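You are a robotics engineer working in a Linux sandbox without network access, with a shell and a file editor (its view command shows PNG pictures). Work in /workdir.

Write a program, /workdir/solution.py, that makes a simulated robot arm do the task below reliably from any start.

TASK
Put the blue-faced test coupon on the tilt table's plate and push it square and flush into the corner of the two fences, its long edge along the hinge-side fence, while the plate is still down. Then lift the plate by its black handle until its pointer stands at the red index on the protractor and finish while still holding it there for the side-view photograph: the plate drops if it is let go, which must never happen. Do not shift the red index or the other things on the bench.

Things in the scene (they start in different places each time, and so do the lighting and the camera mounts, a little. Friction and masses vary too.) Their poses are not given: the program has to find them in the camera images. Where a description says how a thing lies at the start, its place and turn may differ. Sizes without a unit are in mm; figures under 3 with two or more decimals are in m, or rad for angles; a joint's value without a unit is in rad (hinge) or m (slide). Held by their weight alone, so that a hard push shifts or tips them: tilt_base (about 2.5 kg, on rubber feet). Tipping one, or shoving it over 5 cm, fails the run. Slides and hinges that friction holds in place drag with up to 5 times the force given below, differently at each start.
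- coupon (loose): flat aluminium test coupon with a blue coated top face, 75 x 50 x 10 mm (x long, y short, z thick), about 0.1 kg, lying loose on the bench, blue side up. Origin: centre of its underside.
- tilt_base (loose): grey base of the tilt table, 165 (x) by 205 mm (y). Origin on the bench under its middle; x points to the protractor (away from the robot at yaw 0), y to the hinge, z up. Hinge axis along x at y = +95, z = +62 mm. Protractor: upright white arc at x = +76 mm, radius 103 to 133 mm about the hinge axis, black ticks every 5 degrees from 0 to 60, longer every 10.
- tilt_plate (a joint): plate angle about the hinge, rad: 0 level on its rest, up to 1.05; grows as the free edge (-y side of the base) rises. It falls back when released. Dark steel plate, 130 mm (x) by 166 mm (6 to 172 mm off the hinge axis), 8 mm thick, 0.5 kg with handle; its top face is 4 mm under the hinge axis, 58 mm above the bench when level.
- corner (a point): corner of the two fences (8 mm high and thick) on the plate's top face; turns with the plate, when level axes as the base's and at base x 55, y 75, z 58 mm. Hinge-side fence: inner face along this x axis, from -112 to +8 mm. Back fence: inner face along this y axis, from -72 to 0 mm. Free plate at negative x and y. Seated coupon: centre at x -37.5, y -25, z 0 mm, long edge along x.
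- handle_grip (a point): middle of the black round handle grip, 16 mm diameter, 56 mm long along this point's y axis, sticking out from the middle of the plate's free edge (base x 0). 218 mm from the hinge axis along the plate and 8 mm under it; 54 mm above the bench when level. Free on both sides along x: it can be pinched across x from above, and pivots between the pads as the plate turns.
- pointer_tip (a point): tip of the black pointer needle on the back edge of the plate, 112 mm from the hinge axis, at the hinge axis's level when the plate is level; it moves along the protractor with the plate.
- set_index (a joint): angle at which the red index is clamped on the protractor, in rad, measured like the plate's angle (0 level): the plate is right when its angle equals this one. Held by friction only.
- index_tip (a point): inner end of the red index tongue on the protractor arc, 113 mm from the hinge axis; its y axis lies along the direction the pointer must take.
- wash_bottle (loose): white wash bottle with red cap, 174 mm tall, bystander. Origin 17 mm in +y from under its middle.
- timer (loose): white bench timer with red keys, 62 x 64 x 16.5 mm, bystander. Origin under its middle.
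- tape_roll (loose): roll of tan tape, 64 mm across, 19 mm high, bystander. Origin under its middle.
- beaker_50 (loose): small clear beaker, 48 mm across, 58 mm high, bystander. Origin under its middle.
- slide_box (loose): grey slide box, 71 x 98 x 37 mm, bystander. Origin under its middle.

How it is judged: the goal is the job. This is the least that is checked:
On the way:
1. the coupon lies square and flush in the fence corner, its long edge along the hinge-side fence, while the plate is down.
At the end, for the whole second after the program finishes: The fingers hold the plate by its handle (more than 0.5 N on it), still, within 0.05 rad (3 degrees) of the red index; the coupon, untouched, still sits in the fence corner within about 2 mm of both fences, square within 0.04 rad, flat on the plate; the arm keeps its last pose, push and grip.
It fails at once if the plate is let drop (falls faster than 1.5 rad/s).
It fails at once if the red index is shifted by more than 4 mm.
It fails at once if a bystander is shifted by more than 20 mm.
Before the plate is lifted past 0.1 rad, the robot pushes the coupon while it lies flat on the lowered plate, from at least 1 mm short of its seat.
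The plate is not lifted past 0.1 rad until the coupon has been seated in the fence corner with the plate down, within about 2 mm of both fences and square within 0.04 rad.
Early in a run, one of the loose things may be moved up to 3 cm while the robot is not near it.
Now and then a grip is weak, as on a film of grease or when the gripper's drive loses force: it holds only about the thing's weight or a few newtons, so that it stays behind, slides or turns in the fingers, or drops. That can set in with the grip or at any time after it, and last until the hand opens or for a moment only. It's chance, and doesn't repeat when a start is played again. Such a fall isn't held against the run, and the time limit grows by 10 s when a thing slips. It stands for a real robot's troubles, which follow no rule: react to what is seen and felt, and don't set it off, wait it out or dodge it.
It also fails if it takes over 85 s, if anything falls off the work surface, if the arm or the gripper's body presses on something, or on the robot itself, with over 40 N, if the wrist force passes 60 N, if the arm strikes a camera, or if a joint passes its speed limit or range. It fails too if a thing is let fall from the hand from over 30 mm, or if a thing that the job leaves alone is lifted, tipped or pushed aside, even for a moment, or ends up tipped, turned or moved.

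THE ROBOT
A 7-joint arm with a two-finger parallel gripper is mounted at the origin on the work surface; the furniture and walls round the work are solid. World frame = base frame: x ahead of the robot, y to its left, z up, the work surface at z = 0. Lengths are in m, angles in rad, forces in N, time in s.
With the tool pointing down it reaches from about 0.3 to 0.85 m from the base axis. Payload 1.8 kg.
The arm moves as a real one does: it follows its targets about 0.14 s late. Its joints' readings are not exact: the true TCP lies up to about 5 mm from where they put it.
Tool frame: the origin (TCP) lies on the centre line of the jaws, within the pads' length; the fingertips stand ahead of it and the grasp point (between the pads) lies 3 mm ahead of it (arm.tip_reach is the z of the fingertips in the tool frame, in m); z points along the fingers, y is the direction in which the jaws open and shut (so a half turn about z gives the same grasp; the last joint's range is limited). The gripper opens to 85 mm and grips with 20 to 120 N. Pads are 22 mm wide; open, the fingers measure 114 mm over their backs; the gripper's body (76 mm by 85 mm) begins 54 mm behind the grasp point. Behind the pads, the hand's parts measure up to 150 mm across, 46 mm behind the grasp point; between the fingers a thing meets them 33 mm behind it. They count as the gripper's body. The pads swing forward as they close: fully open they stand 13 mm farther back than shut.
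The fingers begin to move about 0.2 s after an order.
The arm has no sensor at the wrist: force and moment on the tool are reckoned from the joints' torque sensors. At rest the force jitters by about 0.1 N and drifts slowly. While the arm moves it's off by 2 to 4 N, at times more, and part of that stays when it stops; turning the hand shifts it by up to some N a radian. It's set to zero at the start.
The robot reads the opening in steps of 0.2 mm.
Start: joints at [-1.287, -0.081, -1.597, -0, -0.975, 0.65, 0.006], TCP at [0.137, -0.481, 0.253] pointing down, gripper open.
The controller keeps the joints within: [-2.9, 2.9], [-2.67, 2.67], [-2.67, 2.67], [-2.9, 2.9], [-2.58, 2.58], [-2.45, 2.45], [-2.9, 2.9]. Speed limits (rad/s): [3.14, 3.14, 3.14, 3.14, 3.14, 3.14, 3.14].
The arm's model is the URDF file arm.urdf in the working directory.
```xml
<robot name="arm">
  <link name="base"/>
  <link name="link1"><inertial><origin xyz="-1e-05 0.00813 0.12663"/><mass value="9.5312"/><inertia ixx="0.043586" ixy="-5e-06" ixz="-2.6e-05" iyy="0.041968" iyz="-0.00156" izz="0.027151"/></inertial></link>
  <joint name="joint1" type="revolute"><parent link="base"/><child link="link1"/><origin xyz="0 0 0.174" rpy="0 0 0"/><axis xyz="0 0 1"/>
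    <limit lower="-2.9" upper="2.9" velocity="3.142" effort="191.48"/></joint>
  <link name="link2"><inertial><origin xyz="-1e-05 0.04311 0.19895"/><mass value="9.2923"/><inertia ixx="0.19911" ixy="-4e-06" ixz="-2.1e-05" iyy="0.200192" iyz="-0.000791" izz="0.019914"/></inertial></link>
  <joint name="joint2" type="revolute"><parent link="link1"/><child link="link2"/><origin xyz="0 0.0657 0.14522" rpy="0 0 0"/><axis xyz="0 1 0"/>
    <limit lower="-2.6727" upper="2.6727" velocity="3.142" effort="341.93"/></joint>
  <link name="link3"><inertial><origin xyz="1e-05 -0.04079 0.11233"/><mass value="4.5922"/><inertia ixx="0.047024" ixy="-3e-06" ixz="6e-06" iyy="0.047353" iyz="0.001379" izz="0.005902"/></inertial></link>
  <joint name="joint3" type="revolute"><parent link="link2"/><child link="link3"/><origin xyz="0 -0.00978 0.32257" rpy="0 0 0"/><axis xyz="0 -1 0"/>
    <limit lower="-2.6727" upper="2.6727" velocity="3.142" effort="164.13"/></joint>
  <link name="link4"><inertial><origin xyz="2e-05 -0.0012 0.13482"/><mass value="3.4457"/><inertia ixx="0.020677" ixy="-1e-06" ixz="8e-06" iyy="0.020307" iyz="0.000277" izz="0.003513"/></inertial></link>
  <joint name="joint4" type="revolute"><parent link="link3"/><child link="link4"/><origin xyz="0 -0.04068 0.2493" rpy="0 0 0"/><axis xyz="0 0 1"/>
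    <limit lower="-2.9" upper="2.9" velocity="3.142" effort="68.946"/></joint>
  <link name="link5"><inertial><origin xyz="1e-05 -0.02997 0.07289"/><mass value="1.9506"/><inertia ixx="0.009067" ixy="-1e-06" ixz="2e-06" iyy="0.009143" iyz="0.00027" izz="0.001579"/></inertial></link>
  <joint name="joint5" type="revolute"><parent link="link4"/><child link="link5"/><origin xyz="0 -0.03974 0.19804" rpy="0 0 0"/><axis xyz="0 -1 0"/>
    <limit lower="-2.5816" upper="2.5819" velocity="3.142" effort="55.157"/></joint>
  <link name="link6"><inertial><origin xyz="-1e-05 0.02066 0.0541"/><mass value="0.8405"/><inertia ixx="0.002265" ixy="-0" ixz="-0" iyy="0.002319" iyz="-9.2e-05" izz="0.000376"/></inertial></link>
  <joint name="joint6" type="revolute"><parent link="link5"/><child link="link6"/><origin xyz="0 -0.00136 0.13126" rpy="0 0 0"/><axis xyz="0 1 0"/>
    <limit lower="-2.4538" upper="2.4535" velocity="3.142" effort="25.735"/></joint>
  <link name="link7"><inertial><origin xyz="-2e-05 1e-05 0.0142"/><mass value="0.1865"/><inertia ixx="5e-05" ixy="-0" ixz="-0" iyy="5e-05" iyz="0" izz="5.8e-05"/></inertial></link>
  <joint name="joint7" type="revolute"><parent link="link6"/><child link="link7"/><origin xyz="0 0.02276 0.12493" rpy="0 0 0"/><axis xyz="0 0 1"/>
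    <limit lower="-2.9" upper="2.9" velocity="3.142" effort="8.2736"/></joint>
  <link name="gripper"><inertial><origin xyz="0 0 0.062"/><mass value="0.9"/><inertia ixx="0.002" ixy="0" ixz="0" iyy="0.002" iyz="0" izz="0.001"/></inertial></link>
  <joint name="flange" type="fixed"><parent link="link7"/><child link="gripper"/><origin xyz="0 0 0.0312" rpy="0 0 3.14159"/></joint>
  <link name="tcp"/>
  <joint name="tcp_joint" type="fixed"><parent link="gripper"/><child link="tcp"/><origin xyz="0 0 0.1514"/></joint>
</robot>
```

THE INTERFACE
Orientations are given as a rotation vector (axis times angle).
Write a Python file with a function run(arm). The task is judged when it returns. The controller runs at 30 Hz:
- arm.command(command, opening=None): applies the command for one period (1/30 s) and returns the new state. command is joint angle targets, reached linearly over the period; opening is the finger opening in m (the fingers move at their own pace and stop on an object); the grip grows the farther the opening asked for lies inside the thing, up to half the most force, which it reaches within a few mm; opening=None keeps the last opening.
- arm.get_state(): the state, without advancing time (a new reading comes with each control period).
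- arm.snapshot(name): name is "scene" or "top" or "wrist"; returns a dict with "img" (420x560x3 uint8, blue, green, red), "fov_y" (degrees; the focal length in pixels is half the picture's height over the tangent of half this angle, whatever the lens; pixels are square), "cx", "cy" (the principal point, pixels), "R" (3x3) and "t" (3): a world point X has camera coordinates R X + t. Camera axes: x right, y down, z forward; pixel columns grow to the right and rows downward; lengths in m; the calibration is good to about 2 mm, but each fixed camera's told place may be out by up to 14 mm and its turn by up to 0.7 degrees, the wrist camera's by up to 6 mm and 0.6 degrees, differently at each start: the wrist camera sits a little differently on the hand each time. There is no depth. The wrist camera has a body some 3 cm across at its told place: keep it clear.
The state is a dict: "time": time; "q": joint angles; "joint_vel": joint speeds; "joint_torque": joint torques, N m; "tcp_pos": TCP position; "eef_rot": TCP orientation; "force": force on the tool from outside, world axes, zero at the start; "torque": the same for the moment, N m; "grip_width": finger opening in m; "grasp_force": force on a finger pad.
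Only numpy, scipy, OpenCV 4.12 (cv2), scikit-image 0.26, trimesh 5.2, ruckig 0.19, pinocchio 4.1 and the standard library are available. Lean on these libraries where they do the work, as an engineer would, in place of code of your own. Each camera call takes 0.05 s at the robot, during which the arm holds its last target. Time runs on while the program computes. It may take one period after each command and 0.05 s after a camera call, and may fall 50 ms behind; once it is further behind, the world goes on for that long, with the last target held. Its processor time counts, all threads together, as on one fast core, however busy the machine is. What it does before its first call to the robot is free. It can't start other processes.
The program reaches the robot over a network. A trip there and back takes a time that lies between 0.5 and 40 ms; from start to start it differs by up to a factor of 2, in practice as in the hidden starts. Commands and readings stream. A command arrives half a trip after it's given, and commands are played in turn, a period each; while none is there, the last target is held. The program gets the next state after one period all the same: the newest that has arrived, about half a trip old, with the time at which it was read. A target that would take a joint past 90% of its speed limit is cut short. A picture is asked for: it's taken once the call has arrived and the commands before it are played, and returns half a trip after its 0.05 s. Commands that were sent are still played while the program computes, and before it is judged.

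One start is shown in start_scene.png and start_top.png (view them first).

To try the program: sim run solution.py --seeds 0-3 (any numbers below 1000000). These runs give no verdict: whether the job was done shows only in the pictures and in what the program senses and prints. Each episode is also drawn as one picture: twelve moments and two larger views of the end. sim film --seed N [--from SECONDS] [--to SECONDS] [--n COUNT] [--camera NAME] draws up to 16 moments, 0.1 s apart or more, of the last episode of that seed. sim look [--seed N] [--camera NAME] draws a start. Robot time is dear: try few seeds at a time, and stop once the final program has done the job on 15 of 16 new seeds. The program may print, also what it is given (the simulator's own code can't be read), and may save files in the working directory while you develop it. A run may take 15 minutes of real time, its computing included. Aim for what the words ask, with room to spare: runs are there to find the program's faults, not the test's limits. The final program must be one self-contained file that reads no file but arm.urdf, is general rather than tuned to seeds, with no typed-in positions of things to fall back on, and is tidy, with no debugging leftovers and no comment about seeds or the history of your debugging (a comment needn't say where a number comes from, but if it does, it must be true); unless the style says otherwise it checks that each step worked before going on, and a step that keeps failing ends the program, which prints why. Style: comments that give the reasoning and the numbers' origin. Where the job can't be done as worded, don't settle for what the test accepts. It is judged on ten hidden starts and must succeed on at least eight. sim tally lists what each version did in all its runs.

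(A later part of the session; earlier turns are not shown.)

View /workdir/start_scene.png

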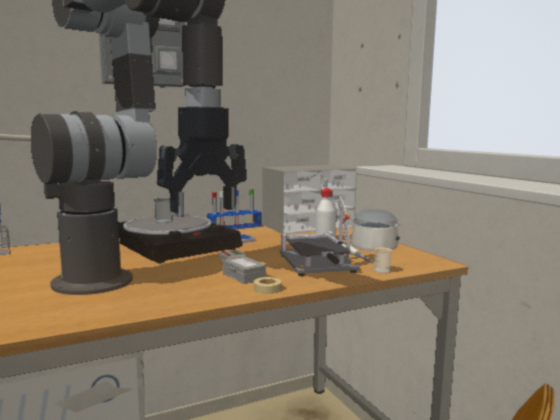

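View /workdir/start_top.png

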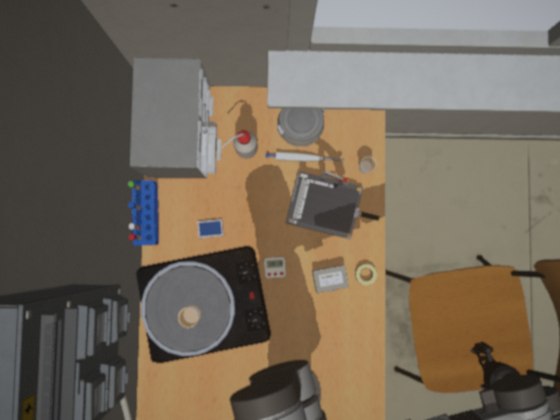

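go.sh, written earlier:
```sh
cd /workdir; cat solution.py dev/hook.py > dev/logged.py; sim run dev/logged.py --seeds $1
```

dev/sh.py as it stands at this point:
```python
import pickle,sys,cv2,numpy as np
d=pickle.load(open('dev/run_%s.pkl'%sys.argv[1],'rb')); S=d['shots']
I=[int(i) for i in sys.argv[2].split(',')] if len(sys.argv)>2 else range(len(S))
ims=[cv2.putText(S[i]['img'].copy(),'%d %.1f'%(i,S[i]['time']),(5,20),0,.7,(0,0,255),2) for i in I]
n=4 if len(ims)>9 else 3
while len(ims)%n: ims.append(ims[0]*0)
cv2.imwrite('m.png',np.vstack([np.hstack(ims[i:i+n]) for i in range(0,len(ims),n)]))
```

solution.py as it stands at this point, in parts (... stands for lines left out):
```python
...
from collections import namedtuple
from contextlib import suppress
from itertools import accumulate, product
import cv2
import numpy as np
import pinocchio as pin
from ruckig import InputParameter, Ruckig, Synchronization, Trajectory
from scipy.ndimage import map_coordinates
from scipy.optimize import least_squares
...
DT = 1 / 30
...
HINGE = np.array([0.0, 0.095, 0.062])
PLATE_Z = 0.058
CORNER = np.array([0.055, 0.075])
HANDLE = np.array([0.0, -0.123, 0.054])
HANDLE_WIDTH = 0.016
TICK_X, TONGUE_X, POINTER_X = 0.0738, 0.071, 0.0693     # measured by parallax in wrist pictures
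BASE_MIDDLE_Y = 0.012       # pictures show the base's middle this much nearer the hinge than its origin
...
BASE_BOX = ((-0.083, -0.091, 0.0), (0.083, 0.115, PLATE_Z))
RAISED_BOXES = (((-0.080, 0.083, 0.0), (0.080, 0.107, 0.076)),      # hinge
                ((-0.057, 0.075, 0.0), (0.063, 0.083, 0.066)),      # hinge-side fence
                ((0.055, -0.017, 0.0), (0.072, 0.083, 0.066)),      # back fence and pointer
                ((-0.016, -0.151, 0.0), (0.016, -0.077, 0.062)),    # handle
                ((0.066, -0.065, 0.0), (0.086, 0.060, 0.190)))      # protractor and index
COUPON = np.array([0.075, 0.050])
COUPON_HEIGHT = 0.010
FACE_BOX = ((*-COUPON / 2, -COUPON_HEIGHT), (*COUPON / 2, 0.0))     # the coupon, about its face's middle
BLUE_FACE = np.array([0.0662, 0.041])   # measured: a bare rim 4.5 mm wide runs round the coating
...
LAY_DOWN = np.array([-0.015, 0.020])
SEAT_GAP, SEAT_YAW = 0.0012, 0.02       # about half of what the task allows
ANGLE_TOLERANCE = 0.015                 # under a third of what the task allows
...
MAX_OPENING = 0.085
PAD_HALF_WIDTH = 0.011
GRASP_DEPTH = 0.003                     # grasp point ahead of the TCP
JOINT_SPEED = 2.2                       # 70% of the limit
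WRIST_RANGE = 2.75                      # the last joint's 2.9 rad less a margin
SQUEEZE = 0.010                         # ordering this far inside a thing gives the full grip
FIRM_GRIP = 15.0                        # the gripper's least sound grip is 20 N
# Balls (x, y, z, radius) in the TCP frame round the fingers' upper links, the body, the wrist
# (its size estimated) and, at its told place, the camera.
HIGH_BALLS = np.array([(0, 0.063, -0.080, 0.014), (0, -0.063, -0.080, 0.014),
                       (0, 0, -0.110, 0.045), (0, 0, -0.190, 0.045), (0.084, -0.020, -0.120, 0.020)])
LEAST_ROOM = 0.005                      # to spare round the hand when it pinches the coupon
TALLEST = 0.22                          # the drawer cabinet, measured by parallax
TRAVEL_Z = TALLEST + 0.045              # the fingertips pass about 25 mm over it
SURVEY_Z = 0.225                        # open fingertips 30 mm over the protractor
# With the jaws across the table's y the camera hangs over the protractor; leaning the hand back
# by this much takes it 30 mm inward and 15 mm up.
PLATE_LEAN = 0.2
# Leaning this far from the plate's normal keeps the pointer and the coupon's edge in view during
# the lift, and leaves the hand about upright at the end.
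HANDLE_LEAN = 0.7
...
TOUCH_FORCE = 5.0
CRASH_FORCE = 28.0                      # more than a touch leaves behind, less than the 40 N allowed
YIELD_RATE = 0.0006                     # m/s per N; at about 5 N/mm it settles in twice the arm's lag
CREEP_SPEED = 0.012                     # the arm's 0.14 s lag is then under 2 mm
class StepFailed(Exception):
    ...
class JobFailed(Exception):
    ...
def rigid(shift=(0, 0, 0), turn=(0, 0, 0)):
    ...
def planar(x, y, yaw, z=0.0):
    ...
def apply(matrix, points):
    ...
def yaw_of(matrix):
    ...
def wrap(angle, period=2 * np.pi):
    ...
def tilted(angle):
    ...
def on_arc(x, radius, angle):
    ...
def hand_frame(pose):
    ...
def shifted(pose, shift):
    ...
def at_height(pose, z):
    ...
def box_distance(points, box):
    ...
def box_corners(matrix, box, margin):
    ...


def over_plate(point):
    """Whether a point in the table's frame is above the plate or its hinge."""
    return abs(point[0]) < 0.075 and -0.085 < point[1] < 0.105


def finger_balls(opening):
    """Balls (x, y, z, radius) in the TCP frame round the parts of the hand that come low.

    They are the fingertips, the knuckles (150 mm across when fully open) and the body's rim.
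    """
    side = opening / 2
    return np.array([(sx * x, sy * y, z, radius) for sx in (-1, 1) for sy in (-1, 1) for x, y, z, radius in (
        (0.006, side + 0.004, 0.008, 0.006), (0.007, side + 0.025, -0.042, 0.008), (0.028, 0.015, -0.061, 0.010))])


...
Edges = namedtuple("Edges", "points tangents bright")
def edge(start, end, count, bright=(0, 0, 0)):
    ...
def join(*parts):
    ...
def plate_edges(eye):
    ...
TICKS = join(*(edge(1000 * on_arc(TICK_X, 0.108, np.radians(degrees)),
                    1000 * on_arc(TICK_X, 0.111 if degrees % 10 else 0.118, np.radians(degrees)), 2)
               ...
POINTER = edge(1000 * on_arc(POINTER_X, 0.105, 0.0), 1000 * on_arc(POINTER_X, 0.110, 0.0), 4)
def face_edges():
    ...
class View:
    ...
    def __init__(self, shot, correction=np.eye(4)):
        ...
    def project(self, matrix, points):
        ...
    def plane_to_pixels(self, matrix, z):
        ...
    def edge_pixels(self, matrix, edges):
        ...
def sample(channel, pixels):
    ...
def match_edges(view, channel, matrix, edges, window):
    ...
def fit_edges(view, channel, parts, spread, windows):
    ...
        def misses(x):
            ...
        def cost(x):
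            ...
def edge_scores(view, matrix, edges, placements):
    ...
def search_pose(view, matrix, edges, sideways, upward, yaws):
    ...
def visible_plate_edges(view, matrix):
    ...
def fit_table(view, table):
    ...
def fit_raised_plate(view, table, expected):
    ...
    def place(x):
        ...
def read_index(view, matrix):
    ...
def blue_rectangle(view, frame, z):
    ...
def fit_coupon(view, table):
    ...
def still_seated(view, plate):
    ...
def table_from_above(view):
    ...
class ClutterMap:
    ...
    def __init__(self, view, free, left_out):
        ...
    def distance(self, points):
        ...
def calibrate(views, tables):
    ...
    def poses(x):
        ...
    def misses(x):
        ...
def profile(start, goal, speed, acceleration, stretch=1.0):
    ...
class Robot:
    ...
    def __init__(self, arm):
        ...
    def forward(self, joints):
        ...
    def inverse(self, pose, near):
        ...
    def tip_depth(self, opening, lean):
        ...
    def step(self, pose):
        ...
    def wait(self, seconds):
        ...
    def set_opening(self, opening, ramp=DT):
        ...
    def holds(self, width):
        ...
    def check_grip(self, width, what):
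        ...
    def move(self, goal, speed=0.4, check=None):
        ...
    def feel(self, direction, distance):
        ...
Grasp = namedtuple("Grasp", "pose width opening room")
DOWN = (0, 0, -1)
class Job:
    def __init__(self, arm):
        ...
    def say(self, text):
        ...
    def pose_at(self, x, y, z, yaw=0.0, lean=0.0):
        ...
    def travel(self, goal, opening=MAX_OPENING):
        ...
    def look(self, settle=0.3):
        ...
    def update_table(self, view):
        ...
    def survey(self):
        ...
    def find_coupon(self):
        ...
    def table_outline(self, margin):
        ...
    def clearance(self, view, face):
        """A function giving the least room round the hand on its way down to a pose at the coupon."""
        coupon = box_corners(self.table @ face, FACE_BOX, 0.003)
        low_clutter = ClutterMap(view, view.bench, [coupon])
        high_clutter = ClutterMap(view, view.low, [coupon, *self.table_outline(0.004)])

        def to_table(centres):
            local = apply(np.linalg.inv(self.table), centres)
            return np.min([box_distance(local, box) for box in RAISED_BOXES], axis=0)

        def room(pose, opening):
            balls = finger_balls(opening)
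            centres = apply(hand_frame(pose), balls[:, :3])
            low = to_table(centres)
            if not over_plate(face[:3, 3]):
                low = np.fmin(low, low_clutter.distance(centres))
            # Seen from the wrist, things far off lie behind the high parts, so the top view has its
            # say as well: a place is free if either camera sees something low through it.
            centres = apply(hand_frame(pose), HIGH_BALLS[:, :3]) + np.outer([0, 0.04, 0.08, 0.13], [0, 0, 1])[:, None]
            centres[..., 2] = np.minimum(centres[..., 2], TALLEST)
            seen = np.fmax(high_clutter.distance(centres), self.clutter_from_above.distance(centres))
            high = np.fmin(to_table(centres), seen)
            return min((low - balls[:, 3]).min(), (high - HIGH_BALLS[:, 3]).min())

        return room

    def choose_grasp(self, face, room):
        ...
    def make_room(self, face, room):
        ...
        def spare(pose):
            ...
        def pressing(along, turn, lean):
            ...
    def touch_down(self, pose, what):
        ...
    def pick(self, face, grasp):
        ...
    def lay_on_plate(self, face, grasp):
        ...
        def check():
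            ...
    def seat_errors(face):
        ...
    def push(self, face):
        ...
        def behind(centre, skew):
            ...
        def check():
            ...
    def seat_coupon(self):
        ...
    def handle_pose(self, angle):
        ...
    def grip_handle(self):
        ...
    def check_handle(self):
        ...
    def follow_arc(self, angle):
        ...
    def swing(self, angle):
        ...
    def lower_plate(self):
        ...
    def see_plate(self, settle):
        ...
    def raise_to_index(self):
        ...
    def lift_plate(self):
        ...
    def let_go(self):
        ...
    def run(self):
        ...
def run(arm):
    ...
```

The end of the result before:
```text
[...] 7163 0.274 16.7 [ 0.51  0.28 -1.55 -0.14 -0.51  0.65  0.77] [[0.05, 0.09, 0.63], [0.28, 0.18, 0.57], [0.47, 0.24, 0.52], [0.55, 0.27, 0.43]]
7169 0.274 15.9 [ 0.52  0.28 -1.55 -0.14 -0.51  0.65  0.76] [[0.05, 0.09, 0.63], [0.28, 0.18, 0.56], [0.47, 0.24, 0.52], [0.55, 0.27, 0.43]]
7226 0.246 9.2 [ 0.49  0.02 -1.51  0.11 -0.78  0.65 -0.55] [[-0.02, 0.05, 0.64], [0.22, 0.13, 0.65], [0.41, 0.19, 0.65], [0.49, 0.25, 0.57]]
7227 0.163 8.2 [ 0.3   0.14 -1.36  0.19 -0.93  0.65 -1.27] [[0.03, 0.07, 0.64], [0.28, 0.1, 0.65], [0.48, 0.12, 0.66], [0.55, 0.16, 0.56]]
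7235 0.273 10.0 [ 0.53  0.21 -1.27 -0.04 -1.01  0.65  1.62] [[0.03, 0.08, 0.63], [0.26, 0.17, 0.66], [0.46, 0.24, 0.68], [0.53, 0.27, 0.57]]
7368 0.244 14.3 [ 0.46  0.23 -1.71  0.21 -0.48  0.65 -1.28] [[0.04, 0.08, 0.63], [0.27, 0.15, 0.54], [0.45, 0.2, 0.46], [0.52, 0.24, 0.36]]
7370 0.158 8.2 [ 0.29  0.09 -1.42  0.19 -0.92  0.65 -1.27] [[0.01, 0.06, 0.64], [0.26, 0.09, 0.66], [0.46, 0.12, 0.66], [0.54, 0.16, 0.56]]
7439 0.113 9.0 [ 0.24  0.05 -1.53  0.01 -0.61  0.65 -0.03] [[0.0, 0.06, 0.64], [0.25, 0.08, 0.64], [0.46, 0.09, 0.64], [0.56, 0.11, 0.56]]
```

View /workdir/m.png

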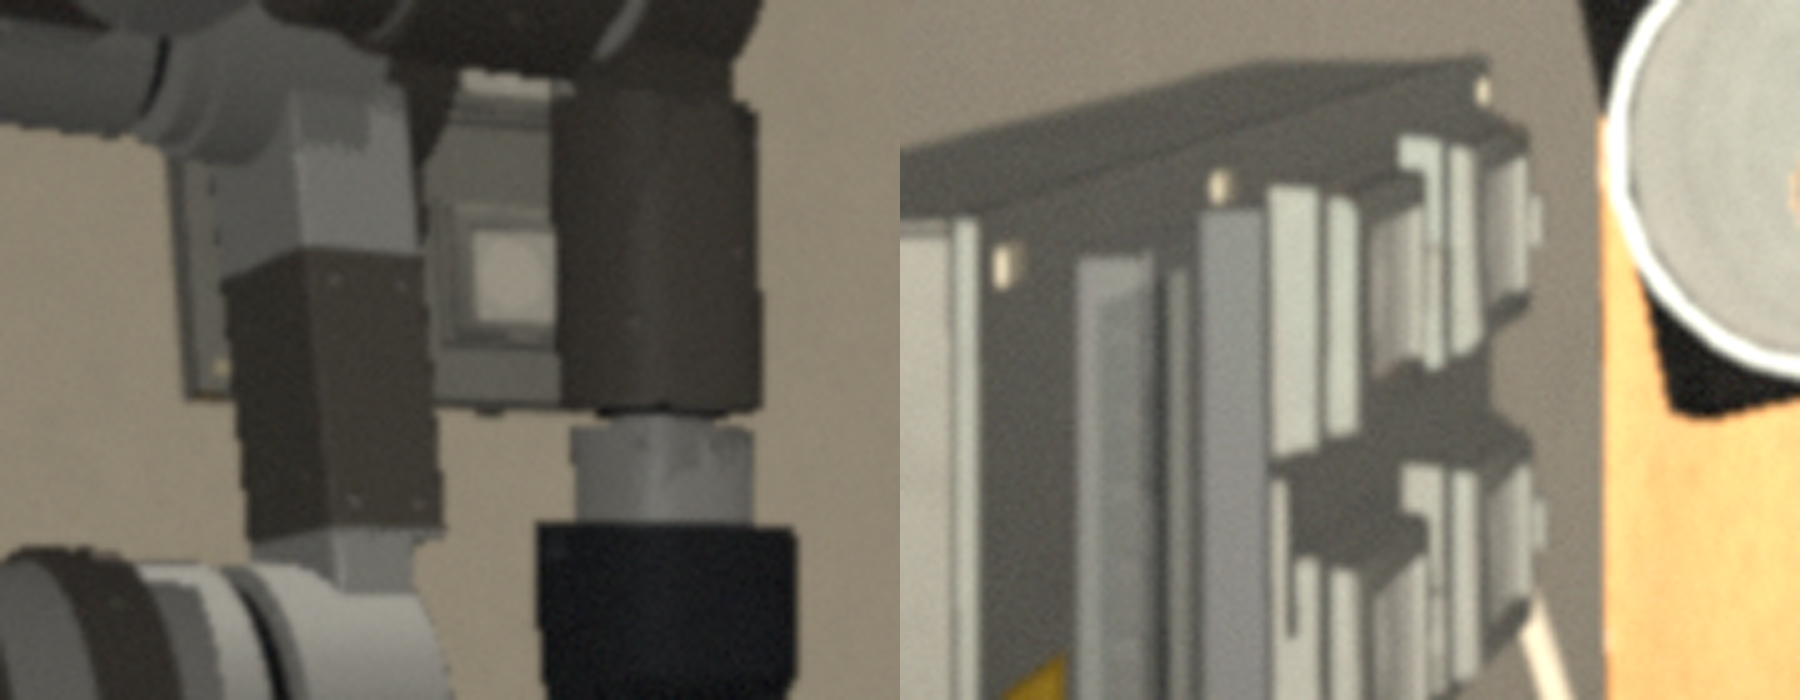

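```bash
cd /workdir && cat > dev/t13.py <<'E'
import sys; sys.path.insert(0,'.')
from solution import *
import pickle,glob
d=pickle.load(open('dev/p0.pkl','rb'))
s,t=View(d['scene']),View(d['top'])
def ray(v,u):
    M=np.linalg.inv(v.camera); return M[:3,3],M[:3,:3]@np.linalg.solve(v.lens,[*u,1])
for name,u in (('front corner',(117,282)),('wall corner',(73,282)),('lid',(128,313))):
    o,r=ray(t,u)
    for z in (0.5,0.55,0.6,0.65):
        p=o+r*(z-o[2])/r[2]; print(name,np.round(p,3),np.round(s.project(s.camera,p)))
m=pin.buildModelFromUrdf('arm.urdf'); D=m.createData()
import os
for f in sorted(glob.glob('dev/run_*.pkl'),key=os.path.getmtime)[-4:]:
    L=pickle.load(open(f,'rb'))['log']; print(f,L[-1][2]['time'],np.round(L[-1][2]['q'],2))
E
python dev/t13.py; cat dev/hook.py; sim tally | tail -30
```

```text
front corner [0.339 0.395 0.5  ] [177.  82.]
front corner [0.344 0.38  0.55 ] [179.  65.]
front corner [0.348 0.364 0.6  ] [181.  48.]
front corner [0.353 0.349 0.65 ] [183.  30.]
wall corner [0.341 0.487 0.5  ] [171.  84.]
wall corner [0.345 0.468 0.55 ] [173.  68.]
wall corner [0.35  0.448 0.6  ] [175.  52.]
wall corner [0.355 0.429 0.65 ] [177.  35.]
lid [0.274 0.373 0.5  ] [158.  81.]
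lid [0.282 0.358 0.55 ] [161.  63.]
lid [0.289 0.344 0.6  ] [163.  46.]
lid [0.297 0.33  0.65 ] [166.  28.]
dev/run_5640.pkl 7.5333 [ 0.09  0.31 -1.17  0.2  -0.94  0.7  -1.47]
dev/run_5642.pkl 50.9583 [-0.39  0.08 -1.6   0.13 -0.83  0.65 -1.75]
dev/run_4529.pkl 53.7 [-0.5   0.05 -1.68  0.22 -0.86  0.65 -2.02]
dev/run_7439.pkl 51.4167 [-0.17  0.19 -1.42 -0.05 -0.86  0.65 -1.93]

import pickle as _pk, traceback as _tb, time as _tm
_run=run
class _Log:
    def __init__(s,arm): s.a=arm; s.tip_reach=arm.tip_reach; s.log=[]; s.shots=[]
    def get_state(s): return s.a.get_state()
    def command(s,q,o=None):
        st=s.a.command(q,o); s.log.append((np.array(q),o,st)); return st
    def snapshot(s,n):
        c=s.a.snapshot(n); c['name']=n; c['time']=s.log[-1][2]['time'] if s.log else 0; 
        if JOB: c['table']=JOB[0].table; c['corr']=JOB[0].correction; c['herr']=JOB[0].height_error
        s.shots.append(c); return c
JOB=[]
def run(arm):
    L=_Log(arm)
    try:
        JOB.append(Job(L)); JOB[0].run()
    except Exception: print(_tb.format_exc())
    j=JOB[0]; name='dev/run_%d.pkl'%round((j.index or 0)*1e4)
    print(name,'corr',np.round(j.correction[:3,3]*1e3,1),'tab',np.round(j.table[:3,3],4),round(yaw_of(j.table),3),'herr',round(j.height_error*1e3,1))
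    _pk.dump(dict(log=L.log,shots=L.shots,index=j.index),open(name,'wb'))
versions 1-5: 7 runs
version 6, dev/logged.py: 4 runs, on seeds 1-2,4-5; peak wrist force 21 N, highest fall 0 mm, largest shift of a thing to be left alone 2 mm
version 7, dev/logged.py: 5 runs, on seeds 4,6-9; peak wrist force 18 N, highest fall 0 mm, largest shift of a thing to be left alone 0 mm
version 8, dev/faulty.py: 1 runs, on seeds 9; peak wrist force 2 N, highest fall 0 mm, largest shift of a thing to be left alone 0 mm
version 9, dev/faulty.py: 1 runs, on seeds 10; peak wrist force 9 N, highest fall 37 mm, largest shift of a thing to be left alone 0 mm
version 10, dev/faulty.py: 1 runs, on seeds 9; peak wrist force 2 N, highest fall 0 mm, largest shift of a thing to be left alone 0 mm
version 11, dev/logged.py: 4 runs, on seeds 11-14; peak wrist force 12 N, highest fall 0 mm, largest shift of a thing to be left alone 0 mm
version 12, dev/faulty.py: 1 runs, on seeds 9; peak wrist force 12 N, highest fall 0 mm, largest shift of a thing to be left alone 1 mm
version 13, dev/logged.py: 2 runs, on seeds 11,14; peak wrist force 12 N, highest fall 0 mm, largest shift of a thing to be left alone 0 mm
version 14, dev/faulty.py: 1 runs, on seeds 12; peak wrist force 15 N, highest fall 4 mm, largest shift of a thing to be left alone 0 mm
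version 15, dev/faulty.py: 1 runs, on seeds 15; peak wrist force 2 N, highest fall 0 mm, largest shift of a thing to be left alone 0 mm
version 16, dev/faulty.py: 1 runs, on seeds 15; peak wrist force 11 N, highest fall 34 mm, largest shift of a thing to be left alone 0 mm
version 17, dev/logged.py: 3 runs, on seeds 111,117,132; peak wrist force 18 N, highest fall 0 mm, largest shift of a thing to be left alone 0 mm
The program as it stands hasn't run.
```

```bash
cd /workdir && cat dev/looks.txt | head -50; cat > dev/t14.py <<'E'
import sys; sys.path.insert(0,'.')
from solution import *
import pickle,glob
class A:
    tip_reach=.022
    def get_state(s): return dict(q=[-1.287,-.081,-1.597,0,-.975,.65,0])
r=Robot(A()); BOX=((0.1,0.36,0.5),(0.34,0.5,1.0))
def cl(p):
    q=np.array([.5,.1,-1.6,0,-.8,.65,0]); p0=np.r_[r.forward(q)[:3,3],yaw_of(r.forward(q)),0]
    try:
        for a in np.linspace(p0,p,12): q=r.inverse(a,q)
    except JobFailed: return np.nan
    r.forward(q); P=[r.data.oMi[i].translation.copy() for i in range(3,8)]
    pts=np.vstack([np.linspace(a,b,8) for a,b in zip(P,P[1:])])
    return box_distance(pts,BOX).min()
if __name__=='__main__':
  print('fail',[round(cl(np.array([.45,.26,.265,-.85,l])),3) for l in (0,.1,.2,.3)], cl(np.array([.45,.26,.08,-.85,.6])))
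  for xy in ((.45,.26),(.43,.29),(.45,.33),(.51,.325),(.5,.39),(.55,.36)):
    print(xy,round(np.arctan2(xy[1],xy[0]),2),[[round(cl(np.array([*xy,z,yaw,l])),3) for z in (.265,.1,.02)] for yaw,l in ((0,0),(-1.2,.2),(-2,.2),(1.6,.2))])
  ims=[]
  for f in sorted(glob.glob('dev/run_*.pkl'))[1::3][:8]:
    v=View(pickle.load(open(f,'rb'))['shots'][0]); im=cv2.convertScaleAbs(v.image,alpha=1.6)
    for u in v.project(v.camera,[(.339,.395,.5),(.274,.373,.5),(.341,.487,.5)]): cv2.circle(im,tuple(u.astype(int)),2,(0,0,255),-1)
    ims.append(cv2.resize(im[220:420,20:220],None,fx=2,fy=2))
  cv2.imwrite('m.png',np.vstack([np.hstack(ims[:4]),np.hstack(ims[4:])]))
E
python dev/t14.py
```

View /workdir/m.png

```text
picture: /workdir/pics/look_17.png
picture: /workdir/pics/look_18.png
picture: /workdir/pics/look_19.png
picture: /workdir/pics/look_20.png
picture: /workdir/pics/look_21.png
picture: /workdir/pics/look_22.png
picture: /workdir/pics/look_23.png
picture: /workdir/pics/look_24.png
picture: /workdir/pics/look_25.png
picture: /workdir/pics/look_26.png
picture: /workdir/pics/look_27.png
picture: /workdir/pics/look_28.png
picture: /workdir/pics/look_29.png
picture: /workdir/pics/look_30.png
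picture: /workdir/pics/look_31.png
picture: /workdir/pics/look_32.png
picture: /workdir/pics/look_33.png
picture: /workdir/pics/look_34.png
picture: /workdir/pics/look_35.png
picture: /workdir/pics/look_36.png
picture: /workdir/pics/look_37.png
picture: /workdir/pics/look_38.png
picture: /workdir/pics/look_39.png
picture: /workdir/pics/look_40.png
picture: /workdir/pics/look_41.png
picture: /workdir/pics/look_42.png
picture: /workdir/pics/look_43.png
picture: /workdir/pics/look_44.png
picture: /workdir/pics/look_45.png
picture: /workdir/pics/look_46.png
picture: /workdir/pics/look_47.png
picture: /workdir/pics/look_48.png
picture: /workdir/pics/look_49.png
picture: /workdir/pics/look_50.png
picture: /workdir/pics/look_51.png
picture: /workdir/pics/look_52.png
fail [np.float64(0.156), np.float64(0.131), np.float64(0.099), np.float64(0.068)] 0.043171128017274504
(0.45, 0.26) 0.52 [[np.float64(0.156), np.float64(0.165), np.float64(0.177)], [np.float64(0.094), np.float64(0.098), np.float64(0.118)], [np.float64(0.116), np.float64(0.118), np.float64(0.124)], [np.float64(0.185), np.float64(0.226), np.float64(0.239)]]
(0.43, 0.29) 0.59 [[np.float64(0.121), np.float64(0.133), np.float64(0.153)], [np.float64(0.062), np.float64(0.066), np.float64(0.095)], [np.float64(0.088), np.float64(0.09), np.float64(0.097)], [np.float64(0.151), np.float64(0.195), np.float64(0.217)]]
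(0.45, 0.33) 0.63 [[np.float64(0.111), np.float64(0.111), np.float64(0.124)], [np.float64(0.041), np.float64(0.044), np.float64(0.069)], [np.float64(0.068), np.float64(0.067), np.float64(0.073)], [np.float64(0.14), np.float64(0.169), np.float64(0.186)]]
(0.51, 0.325) 0.57 [[np.float64(0.132), np.float64(0.131), np.float64(0.134)], [np.float64(0.068), np.float64(0.071), np.float64(0.079)], [np.float64(0.091), np.float64(0.088), np.float64(0.088)], [np.float64(0.192), np.float64(0.188), np.float64(0.19)]]
(0.5, 0.39) 0.66 [[np.float64(0.084), np.float64(0.082), np.float64(0.087)], [np.float64(0.024), np.float64(0.024), np.float64(0.037)], [np.float64(0.049), np.float64(0.044), np.float64(0.048)], [np.float64(0.141), np.float64(0.137), np.float64(0.143)]]
(0.55, 0.36) 0.58 [[np.float64(0.118), np.float64(0.115), np.float64(0.116)], [np.float64(0.062), np.float64(0.059), np.float64(0.063)], [np.float64(0.083), np.float64(0.078), np.float64(0.078)], [np.float64(0.173), np.float64(0.168), np.float64(0.167)]]
```

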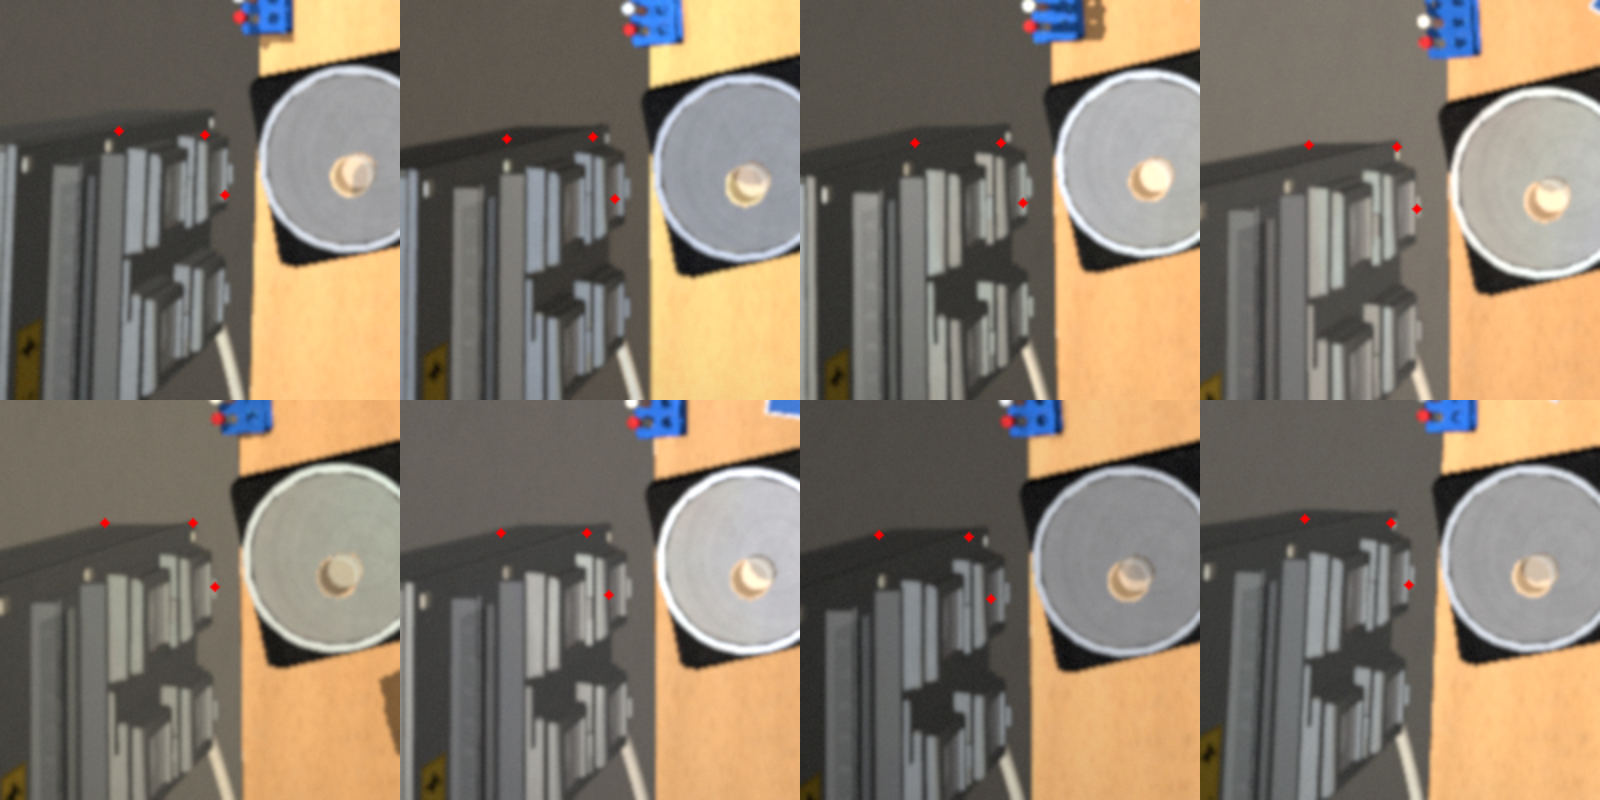

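```bash
cd /workdir && cat dev/ed.py - > dev/e.py <<'E'
rep('''TRAVEL_Z = TALLEST''','''# A socket box on the left wall juts out over the bench at the forearm's height. Its corner,
# triangulated from the fixed cameras, is 0.49 m from the base axis at a bearing of 0.81 rad;
# the forearm's thickness and a margin take 0.15 rad off that.
WALL_RANGE, WALL_BEARING = 0.49, 0.66
WRIST_LENGTH = 0.41                     # from the TCP back to the forearm's end, along the fingers
TRAVEL_Z = TALLEST''')
rep('''def finger_balls(opening):''','''def forearm_room(pose):
    """Room between the forearm and the socket box on the way to a hand pose.

    A leaning hand swings the forearm sideways, most of all as it turns past the crosswise yaw.
    """
    bearing = np.arctan2(pose[1], pose[0])
    swing = WRIST_LENGTH * np.sin(pose[4]) * np.sin(min(bearing - pose[3], np.pi / 2)) / np.hypot(*pose[:2])
    return WALL_RANGE * (WALL_BEARING - bearing - swing)


def finger_balls(opening):''')
rep('''(high - HIGH_BALLS[:, 3]).min())''','''(high - HIGH_BALLS[:, 3]).min(), forearm_room(pose))''')
rep('''the least room round the hand on its way down''','''the least room round hand and forearm on the way down''')
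save()
E
python dev/e.py; python -c "import numpy as np;print(np.hypot(.34,.36),np.arctan2(.36,.34))"
cat > dev/t15.py <<'E'
import sys; sys.path.insert(0,'.')
from solution import *
import pickle,time,glob,io,contextlib
BOX=((0.1,0.36,0.5),(0.34,0.5,1.0))
class A:
    tip_reach=.022
    def __init__(s,q): s.q=q; s.L=[]
    def get_state(s): return dict(q=s.q,force=np.zeros(3),time=0)
    def command(s,q,o): s.q=q; s.L.append(q.copy()); return s.get_state()
rng=np.random.default_rng(0); worst=1;N=0;S_=0
for n in '4008 7368 7226 7235 6826 4918 5943 4086 5640 5599 5484 4302 6394 7163 6596 4529 5642 7439'.split():
    d=pickle.load(open('dev/run_%s.pkl'%n,'rb')); S=d['shots']
    if len(S)<5: continue
    c=S[4]; j=Job(A(np.array([-1.287,-.081,-1.597,0,-.975,.65,0]))); j.table=c['table']; top=View(S[0]); rt=table_from_above(top); rc=blue_rectangle(top,np.eye(4),.01)
    shift=(rt-j.table)[:3,3]*[1,1,0]; top.camera=top.camera@rigid(shift); j.clutter_from_above=ClutterMap(top,top.low,[box_corners(rigid(-shift)@rc,FACE_BOX,.008),*j.table_outline(.012)])
    v=View(c,c['corr']); face,_=fit_coupon(v,j.table); room=j.clearance(v,face); f0=np.linalg.inv(j.table)@rigid(-shift)@rc; f0=planar(*f0[:2,3],0,.01); o=[]
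    r=j.robot; j.touch_down=lambda p,w:r.move(p)
    for k in range(9):
        f=face if k==0 else f0@planar(.028*np.cos(k*np.pi/4),.028*np.sin(k*np.pi/4),rng.uniform(-1.6,1.6))
        look=np.r_[(j.table@f0)[:2,3]+[.02,-.06],TRAVEL_Z,np.pi/2,.2]; j.travel(look); j.arm.L=[]; tag=''; st=(r.pose.copy(),r.joints.copy())
        try:
          with contextlib.redirect_stdout(io.StringIO()):
            g=j.choose_grasp(f,room)
            if g.room<LEAST_ROOM:
                j.make_room(f,room); tag='s%.1f/'%r.pose[4]; f=rigid(j.table[:3,:3].T@(j.coupon_at-(j.table@f)[:3,3]))@f; j.travel(look); g=j.choose_grasp(f,room); tag+='%d:'%(g.room*1e3); S_+=1
            j.travel(shifted(g.pose,(0,0,.09))); r.move(g.pose)
        except JobFailed as e: tag+='FAIL '+str(e)[:12]; r.pose,r.joints=st
        cl=1
        for q in j.arm.L[::3]:
            r.forward(q); P=[r.data.oMi[i].translation.copy() for i in range(3,8)]
            cl=min(cl,box_distance(np.vstack([np.linspace(a,b,8) for a,b in zip(P,P[1:])]),BOX).min())
        o.append(tag+'%d'%(cl*1e3)); worst=min(worst,cl); N+=1
    print(n,np.round((j.table@f0)[:2,3],2),*o)
print(worst,N,S_)
E
python dev/t15.py
```

```text
0.49517673612559787 0.8139618212362083
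4008 [0.57 0.24] s0.6/30:131 s0.3/19:209 s0.0/20:165 123 137 259 264 s0.3/20:201 s0.6/29:210
7368 [0.51 0.3 ] 187 142 177 147 138 s-0.0/20:124 104 s0.0/26:142 96
7226 [0.53 0.31] 177 180 128 176 172 155 166 177 160
7235 [0.52 0.31] 160 131 123 179 177 153 162 177 s-0.0/19:147
6826 [0.51 0.18] s0.3/18:127 161 227 s-0.0/23:205 s0.3/25:149 s0.3/14:121 s0.3/19:128 s0.3/28:134 s0.3/21:148
4918 [0.54 0.26] s-0.0/19:130 164 164 150 175 142 145 142 s-0.0/22:181
5943 [0.49 0.16] 271 235 s0.3/22:229 s0.6/30:234 s0.6/19:278 s0.6/26:245 299 272 248
4086 [0.56 0.15] 251 233 280 192 198 s0.3/19:166 s0.3/21:161 220 259
5640 [0.61 0.19] s0.6/12:238 s0.6/13:239 s0.6/5:217 s0.3/26:143 270 236 284 s0.3/21:254 s0.6/20:270
5599 [0.51 0.2 ] 266 194 203 s-0.0/27:205 232 s-0.0/24:232 245 286 223
5484 [0.6  0.16] 255 s0.6/19:261 s0.3/29:238 233 282 236 264 260 s0.6/21:276
4302 [0.49 0.26] 192 160 163 s0.6/20:158 s0.6/27:174 s0.6/20:189 196 190 175
6394 [0.51 0.19] 271 157 211 s-0.0/21:204 s0.3/30:177 250 252 283 283
7163 [0.54 0.3 ] 112 145 134 133 186 159 190 168 160
6596 [0.49 0.25] 129 190 163 s0.0/23:159 s0.3/24:176 s0.6/21:215 207 202 188
4529 [0.49 0.15] s0.3/22:190 272 254 s0.6/23:247 s0.6/14:261 s0.6/23:258 s0.6/19:218 217 290
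5642 [0.61 0.19] s0.6/12:238 s0.6/27:283 s0.6/15:169 s0.3/21:237 s-0.0/21:224 s0.0/26:223 245 s0.3/21:247 s0.6/20:239
7439 [0.63 0.15] s0.6/10:275 s0.6/13:278 s0.6/19:261 s-0.0/28:251 s-0.0/22:244 s0.6/21:179 s0.6/19:182 s0.6/2:271 s0.6/8:257
0.09619009835975162 162 64
```

```bash
cd /workdir && sed -i 's/is 0.49 m from the base axis/is 0.5 m from the base axis/; s/WALL_RANGE, WALL_BEARING = 0.49, 0.66/WALL_RANGE, WALL_BEARING = 0.5, 0.66/' solution.py && bash dev/go.sh 111,121
```

```text
seed 111: ran (53.03 s, 0.82 s of it while the program computed)
  peaks (forces smoothed over 0.04 s; joint_speed as a share of its limit): {'wrist_N': 12.51, 'joint_speed': 0.68}
  printed:
      5.8 s  index at 0.477 rad (views: [0.474 0.477 0.478]); views agree to 0.5 mm
     14.0 s  coupon slid 50 mm to make room for the hand
     28.7 s  coupon laid on the plate
     31.8 s  coupon's gaps [35.8 29.6] mm, 0.013 rad off square
     41.3 s  coupon's gaps [0.1 0.1] mm, -0.003 rad off square
     47.9 s  +0.400 rad to the index; the handle has moved 0.0 mm in the fingers
     49.6 s  +0.105 rad to the index; the handle has moved 0.4 mm in the fingers
     50.8 s  +0.002 rad to the index; the handle has moved 0.3 mm in the fingers
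     51.6 s  +0.002 rad to the index; the handle has moved 0.4 mm in the fingers
     51.6 s  holding the plate at the index
    dev/run_4772.pkl corr [0.1 1.5 0.2] tab [ 0.4747 -0.0519  0.0017] 0.083 herr 2.0
seed 121: ran (43.88 s, 1.0 s of it while the program computed)
  peaks (forces smoothed over 0.04 s; joint_speed as a share of its limit): {'wrist_N': 11.08, 'joint_speed': 0.67}
  printed:
      6.1 s  index at 0.468 rad (views: [0.467 0.468 0.47 ]); views agree to 0.4 mm
     20.4 s  coupon laid on the plate
     22.5 s  coupon's gaps [30.7 29.3] mm, -0.001 rad off square
     32.2 s  coupon's gaps [-0.3  0.6] mm, 0.001 rad off square
     38.8 s  +0.389 rad to the index; the handle has moved 0.0 mm in the fingers
     40.5 s  +0.094 rad to the index; the handle has moved 0.3 mm in the fingers
     41.7 s  +0.001 rad to the index; the handle has moved 0.3 mm in the fingers
     42.5 s  -0.001 rad to the index; the handle has moved 0.2 mm in the fingers
     42.5 s  holding the plate at the index
    dev/run_4685.pkl corr [ 2.7 -2.6 -3.2] tab [0.5703 0.0073 0.0014] 0.045 herr 3.4
seed 111 drawn, picture: /workdir/pics/film_34_111.png
seed 121 drawn, picture: /workdir/pics/film_34_121.png
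2 run
```

View /workdir/pics/film_34_111.png

```bash
cd /workdir && sed -n 280,385p solution.py; sim tally | tail -3
```

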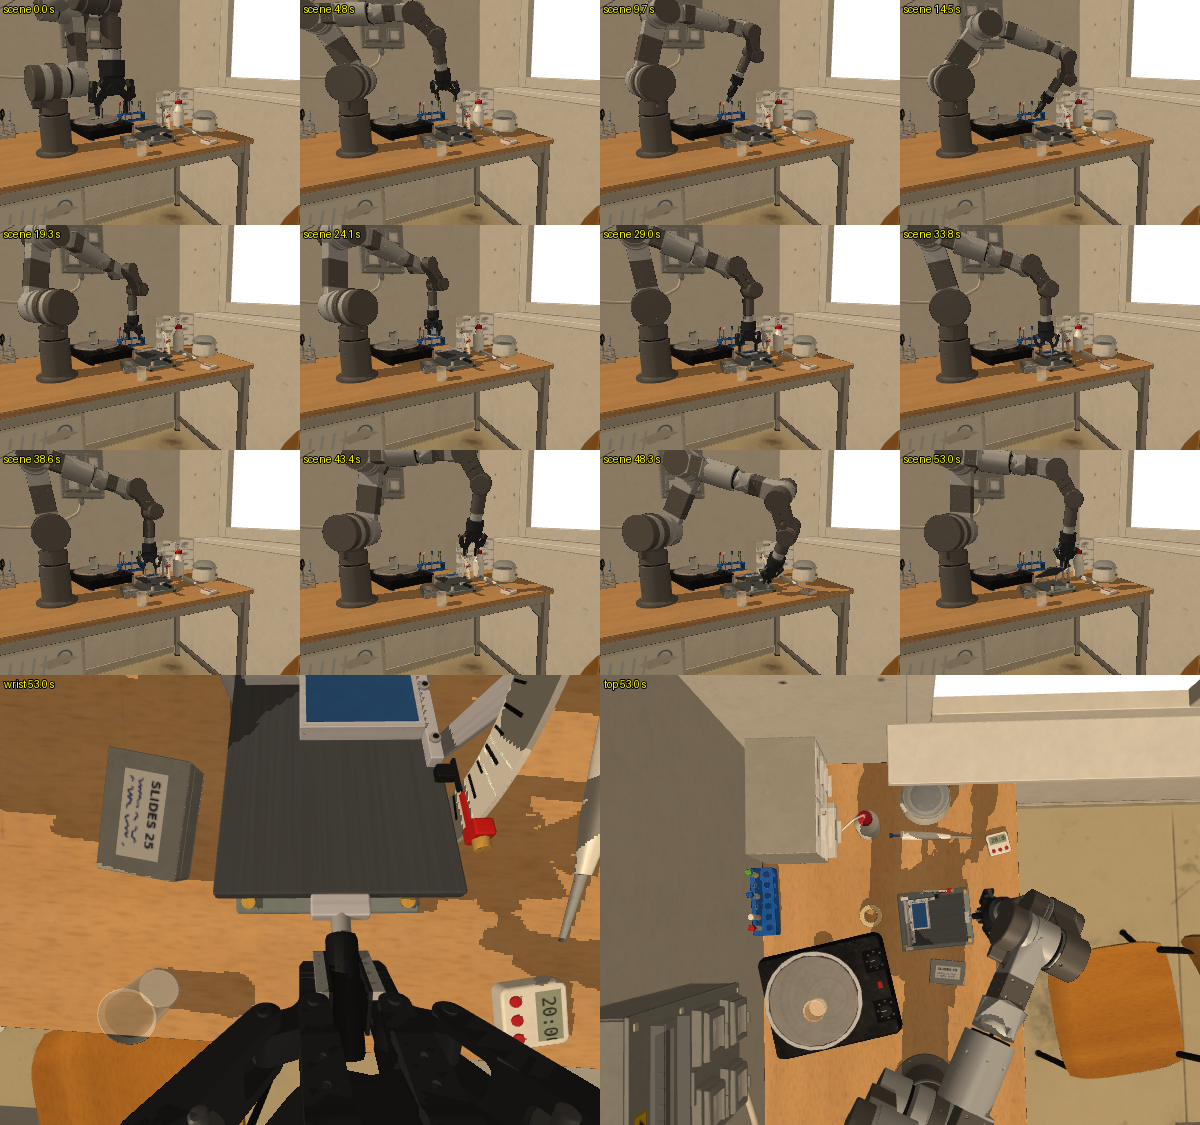

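```text

    def edge_pixels(self, matrix, edges):
        """Where the edge samples should appear: pixels, tangents, normals to the bright side."""
        pixels = self.project(matrix, edges.points)
        along = self.project(matrix, edges.points + 1e-3 * edges.tangents) - pixels
        along /= np.linalg.norm(along, axis=1, keepdims=True)
        normals = along[:, ::-1] * [1, -1]
        to_bright = self.project(matrix, edges.points + 1e-3 * edges.bright) - pixels
        normals[(to_bright * normals).sum(1) < 0] *= -1
        return pixels, along, normals


def sample(channel, pixels):
    """Interpolated pixel values; NaN outside the picture."""
    return map_coordinates(channel, [pixels[..., 1], pixels[..., 0]], order=1, cval=np.nan)


def match_edges(view, channel, matrix, edges, window):
    """Seek each sample's edge within `window` pixels; returns points, pixels and normals."""
    pixels, along, normals = view.edge_pixels(matrix, edges)
    steps = np.arange(-window - 2, window + 2.1, 0.5)
    grid = pixels[:, None] + steps[:, None] * normals[:, None]
    across = sum(sample(channel, grid + side * along[:, None]) for side in (-1, 0, 1)) / 3
    is_line = ~edges.bright.any(1, keepdims=True)
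    response = np.where(is_line, (across[:, 6:] + across[:, :-6]) / 2 - across[:, 3:-3],
                        across[:, 5:-1] - across[:, 1:-5])
    response = np.nan_to_num(response)
    best = response[:, 1:-1].argmax(1) + 1
    before, peak, after = (response[np.arange(len(best)), best + i] for i in (-1, 0, 1))
    offset = steps[3:-3][best] + 0.25 * (before - after) / np.minimum(before - 2 * peak + after, -1e-6)
    found = (peak > 8) & (peak >= before) & (peak >= after)     # 8 is well above the noise
    return edges.points[found], (pixels + offset[:, None] * normals)[found], normals[found]


def fit_edges(view, channel, parts, spread, windows):
    """Fit parameters so that the models' edges lie on the picture's.

    Each part is (edges, function from the parameters to the part's camera-frame pose). The
    parameters start at zero and are expected within `spread` of it. Returns them with the
    number of each part's samples that end within a pixel of an edge.
    """
    spread = np.asarray(spread)
    values = np.zeros(len(spread))
    for window in windows:
        matches = [match_edges(view, channel, place(values), edges, window) for edges, place in parts]
        scale = max(window / 4, 0.5)

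        def misses(x):
            return [((view.project(place(x), points) - pixels) * normals).sum(1)
                    for (_, place), (points, pixels, normals) in zip(parts, matches)]

        def cost(x):
            # Cauchy loss on the pixels alone: shadows and fingers give false matches.
            miss = np.concatenate(misses(x))
            return np.r_[np.sign(miss) * scale * np.sqrt(np.log1p((miss / scale) ** 2)), x / spread]

        values = least_squares(cost, values, x_scale=spread, ftol=1e-4, max_nfev=15).x
    return values, [int((abs(miss) < 1).sum()) for miss in misses(values)]


def edge_scores(view, matrix, edges, placements):
    """How well each placement of the edge points (or each batch of them) lies on the picture's edges."""
    smooth = cv2.GaussianBlur(view.grey, (0, 0), 1.2)
    slopes = [np.pad(slope, 1) for slope in np.gradient(smooth)]
    normals = view.edge_pixels(matrix, edges)[2]
    scores = []
    for points in placements:
        pixels = np.rint(view.project(matrix, points)).astype(int) + 1
        row = pixels[..., 1].clip(0, slopes[0].shape[0] - 1)
        column = pixels[..., 0].clip(0, slopes[0].shape[1] - 1)
        slope = slopes[1][row, column] * normals[:, 0] + slopes[0][row, column] * normals[:, 1]
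        # Saturating, so that many faint edges outvote a few glaring ones.
        scores.append(np.tanh(slope.clip(0) / 8).sum(-1))
    return np.array(scores)


def search_pose(view, matrix, edges, sideways, upward, yaws):
    """The best of a grid of small moves of the object that `matrix` places."""
    shifts = np.stack(np.meshgrid(sideways, sideways, upward), -1).reshape(-1, 3)
    scores = edge_scores(view, matrix, edges,
                         (apply(planar(0, 0, yaw), edges.points) + shifts[:, None] for yaw in yaws))
    turn, shift = np.unravel_index(scores.argmax(), scores.shape)
    return rigid(shifts[shift], (0, 0, yaws[turn]))


def visible_plate_edges(view, matrix):
    """The plate's edges, less those beside the coupon, whose bright rim mimics a fence."""
    edges = plate_edges(np.linalg.inv(matrix)[:3, 3])
    rim = 0.006 * view.lens[0, 0] / apply(matrix, edges.points)[:, 2]
    to_blue = sample(cv2.distanceTransform(~view.blue, cv2.DIST_L2, 3), view.project(matrix, edges.points))
    return Edges(*(field[~(to_blue < rim + 2)] for field in edges))


def fit_table(view, table):
    """Pose of the table, plate down; None if it is not seen.

    The guess `table` may be 45 mm and 0.2 rad out: the top camera's error, or a shove. Searching
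    for the whole model first keeps the fit from taking the base's edges for the plate's.
    """
    for grid in ((np.linspace(-0.045, 0.045, 31), [0.0], np.linspace(-0.2, 0.2, 11)),
                 (np.linspace(-0.006, 0.006, 9), np.linspace(-0.006, 0.006, 5), np.linspace(-0.03, 0.03, 7))):
        edges = plate_edges(np.linalg.inv(view.camera @ table)[:3, 3])
        table = table @ search_pose(view, view.camera @ table, edges, *grid)
    # The ticks repeat every few pixels, so they join in only once the plate has fixed the pose.
    for ticks, windows in (((), (3,)), ((TICKS,), (2, 2))):
        start = view.camera @ table
version 17, dev/logged.py: 3 runs, on seeds 111,117,132; peak wrist force 18 N, highest fall 0 mm, largest shift of a thing to be left alone 0 mm
version 18, dev/logged.py: 2 runs, on seeds 111,121; peak wrist force 12 N, highest fall 0 mm, largest shift of a thing to be left alone 0 mm
The program as it stands hasn't run.
```

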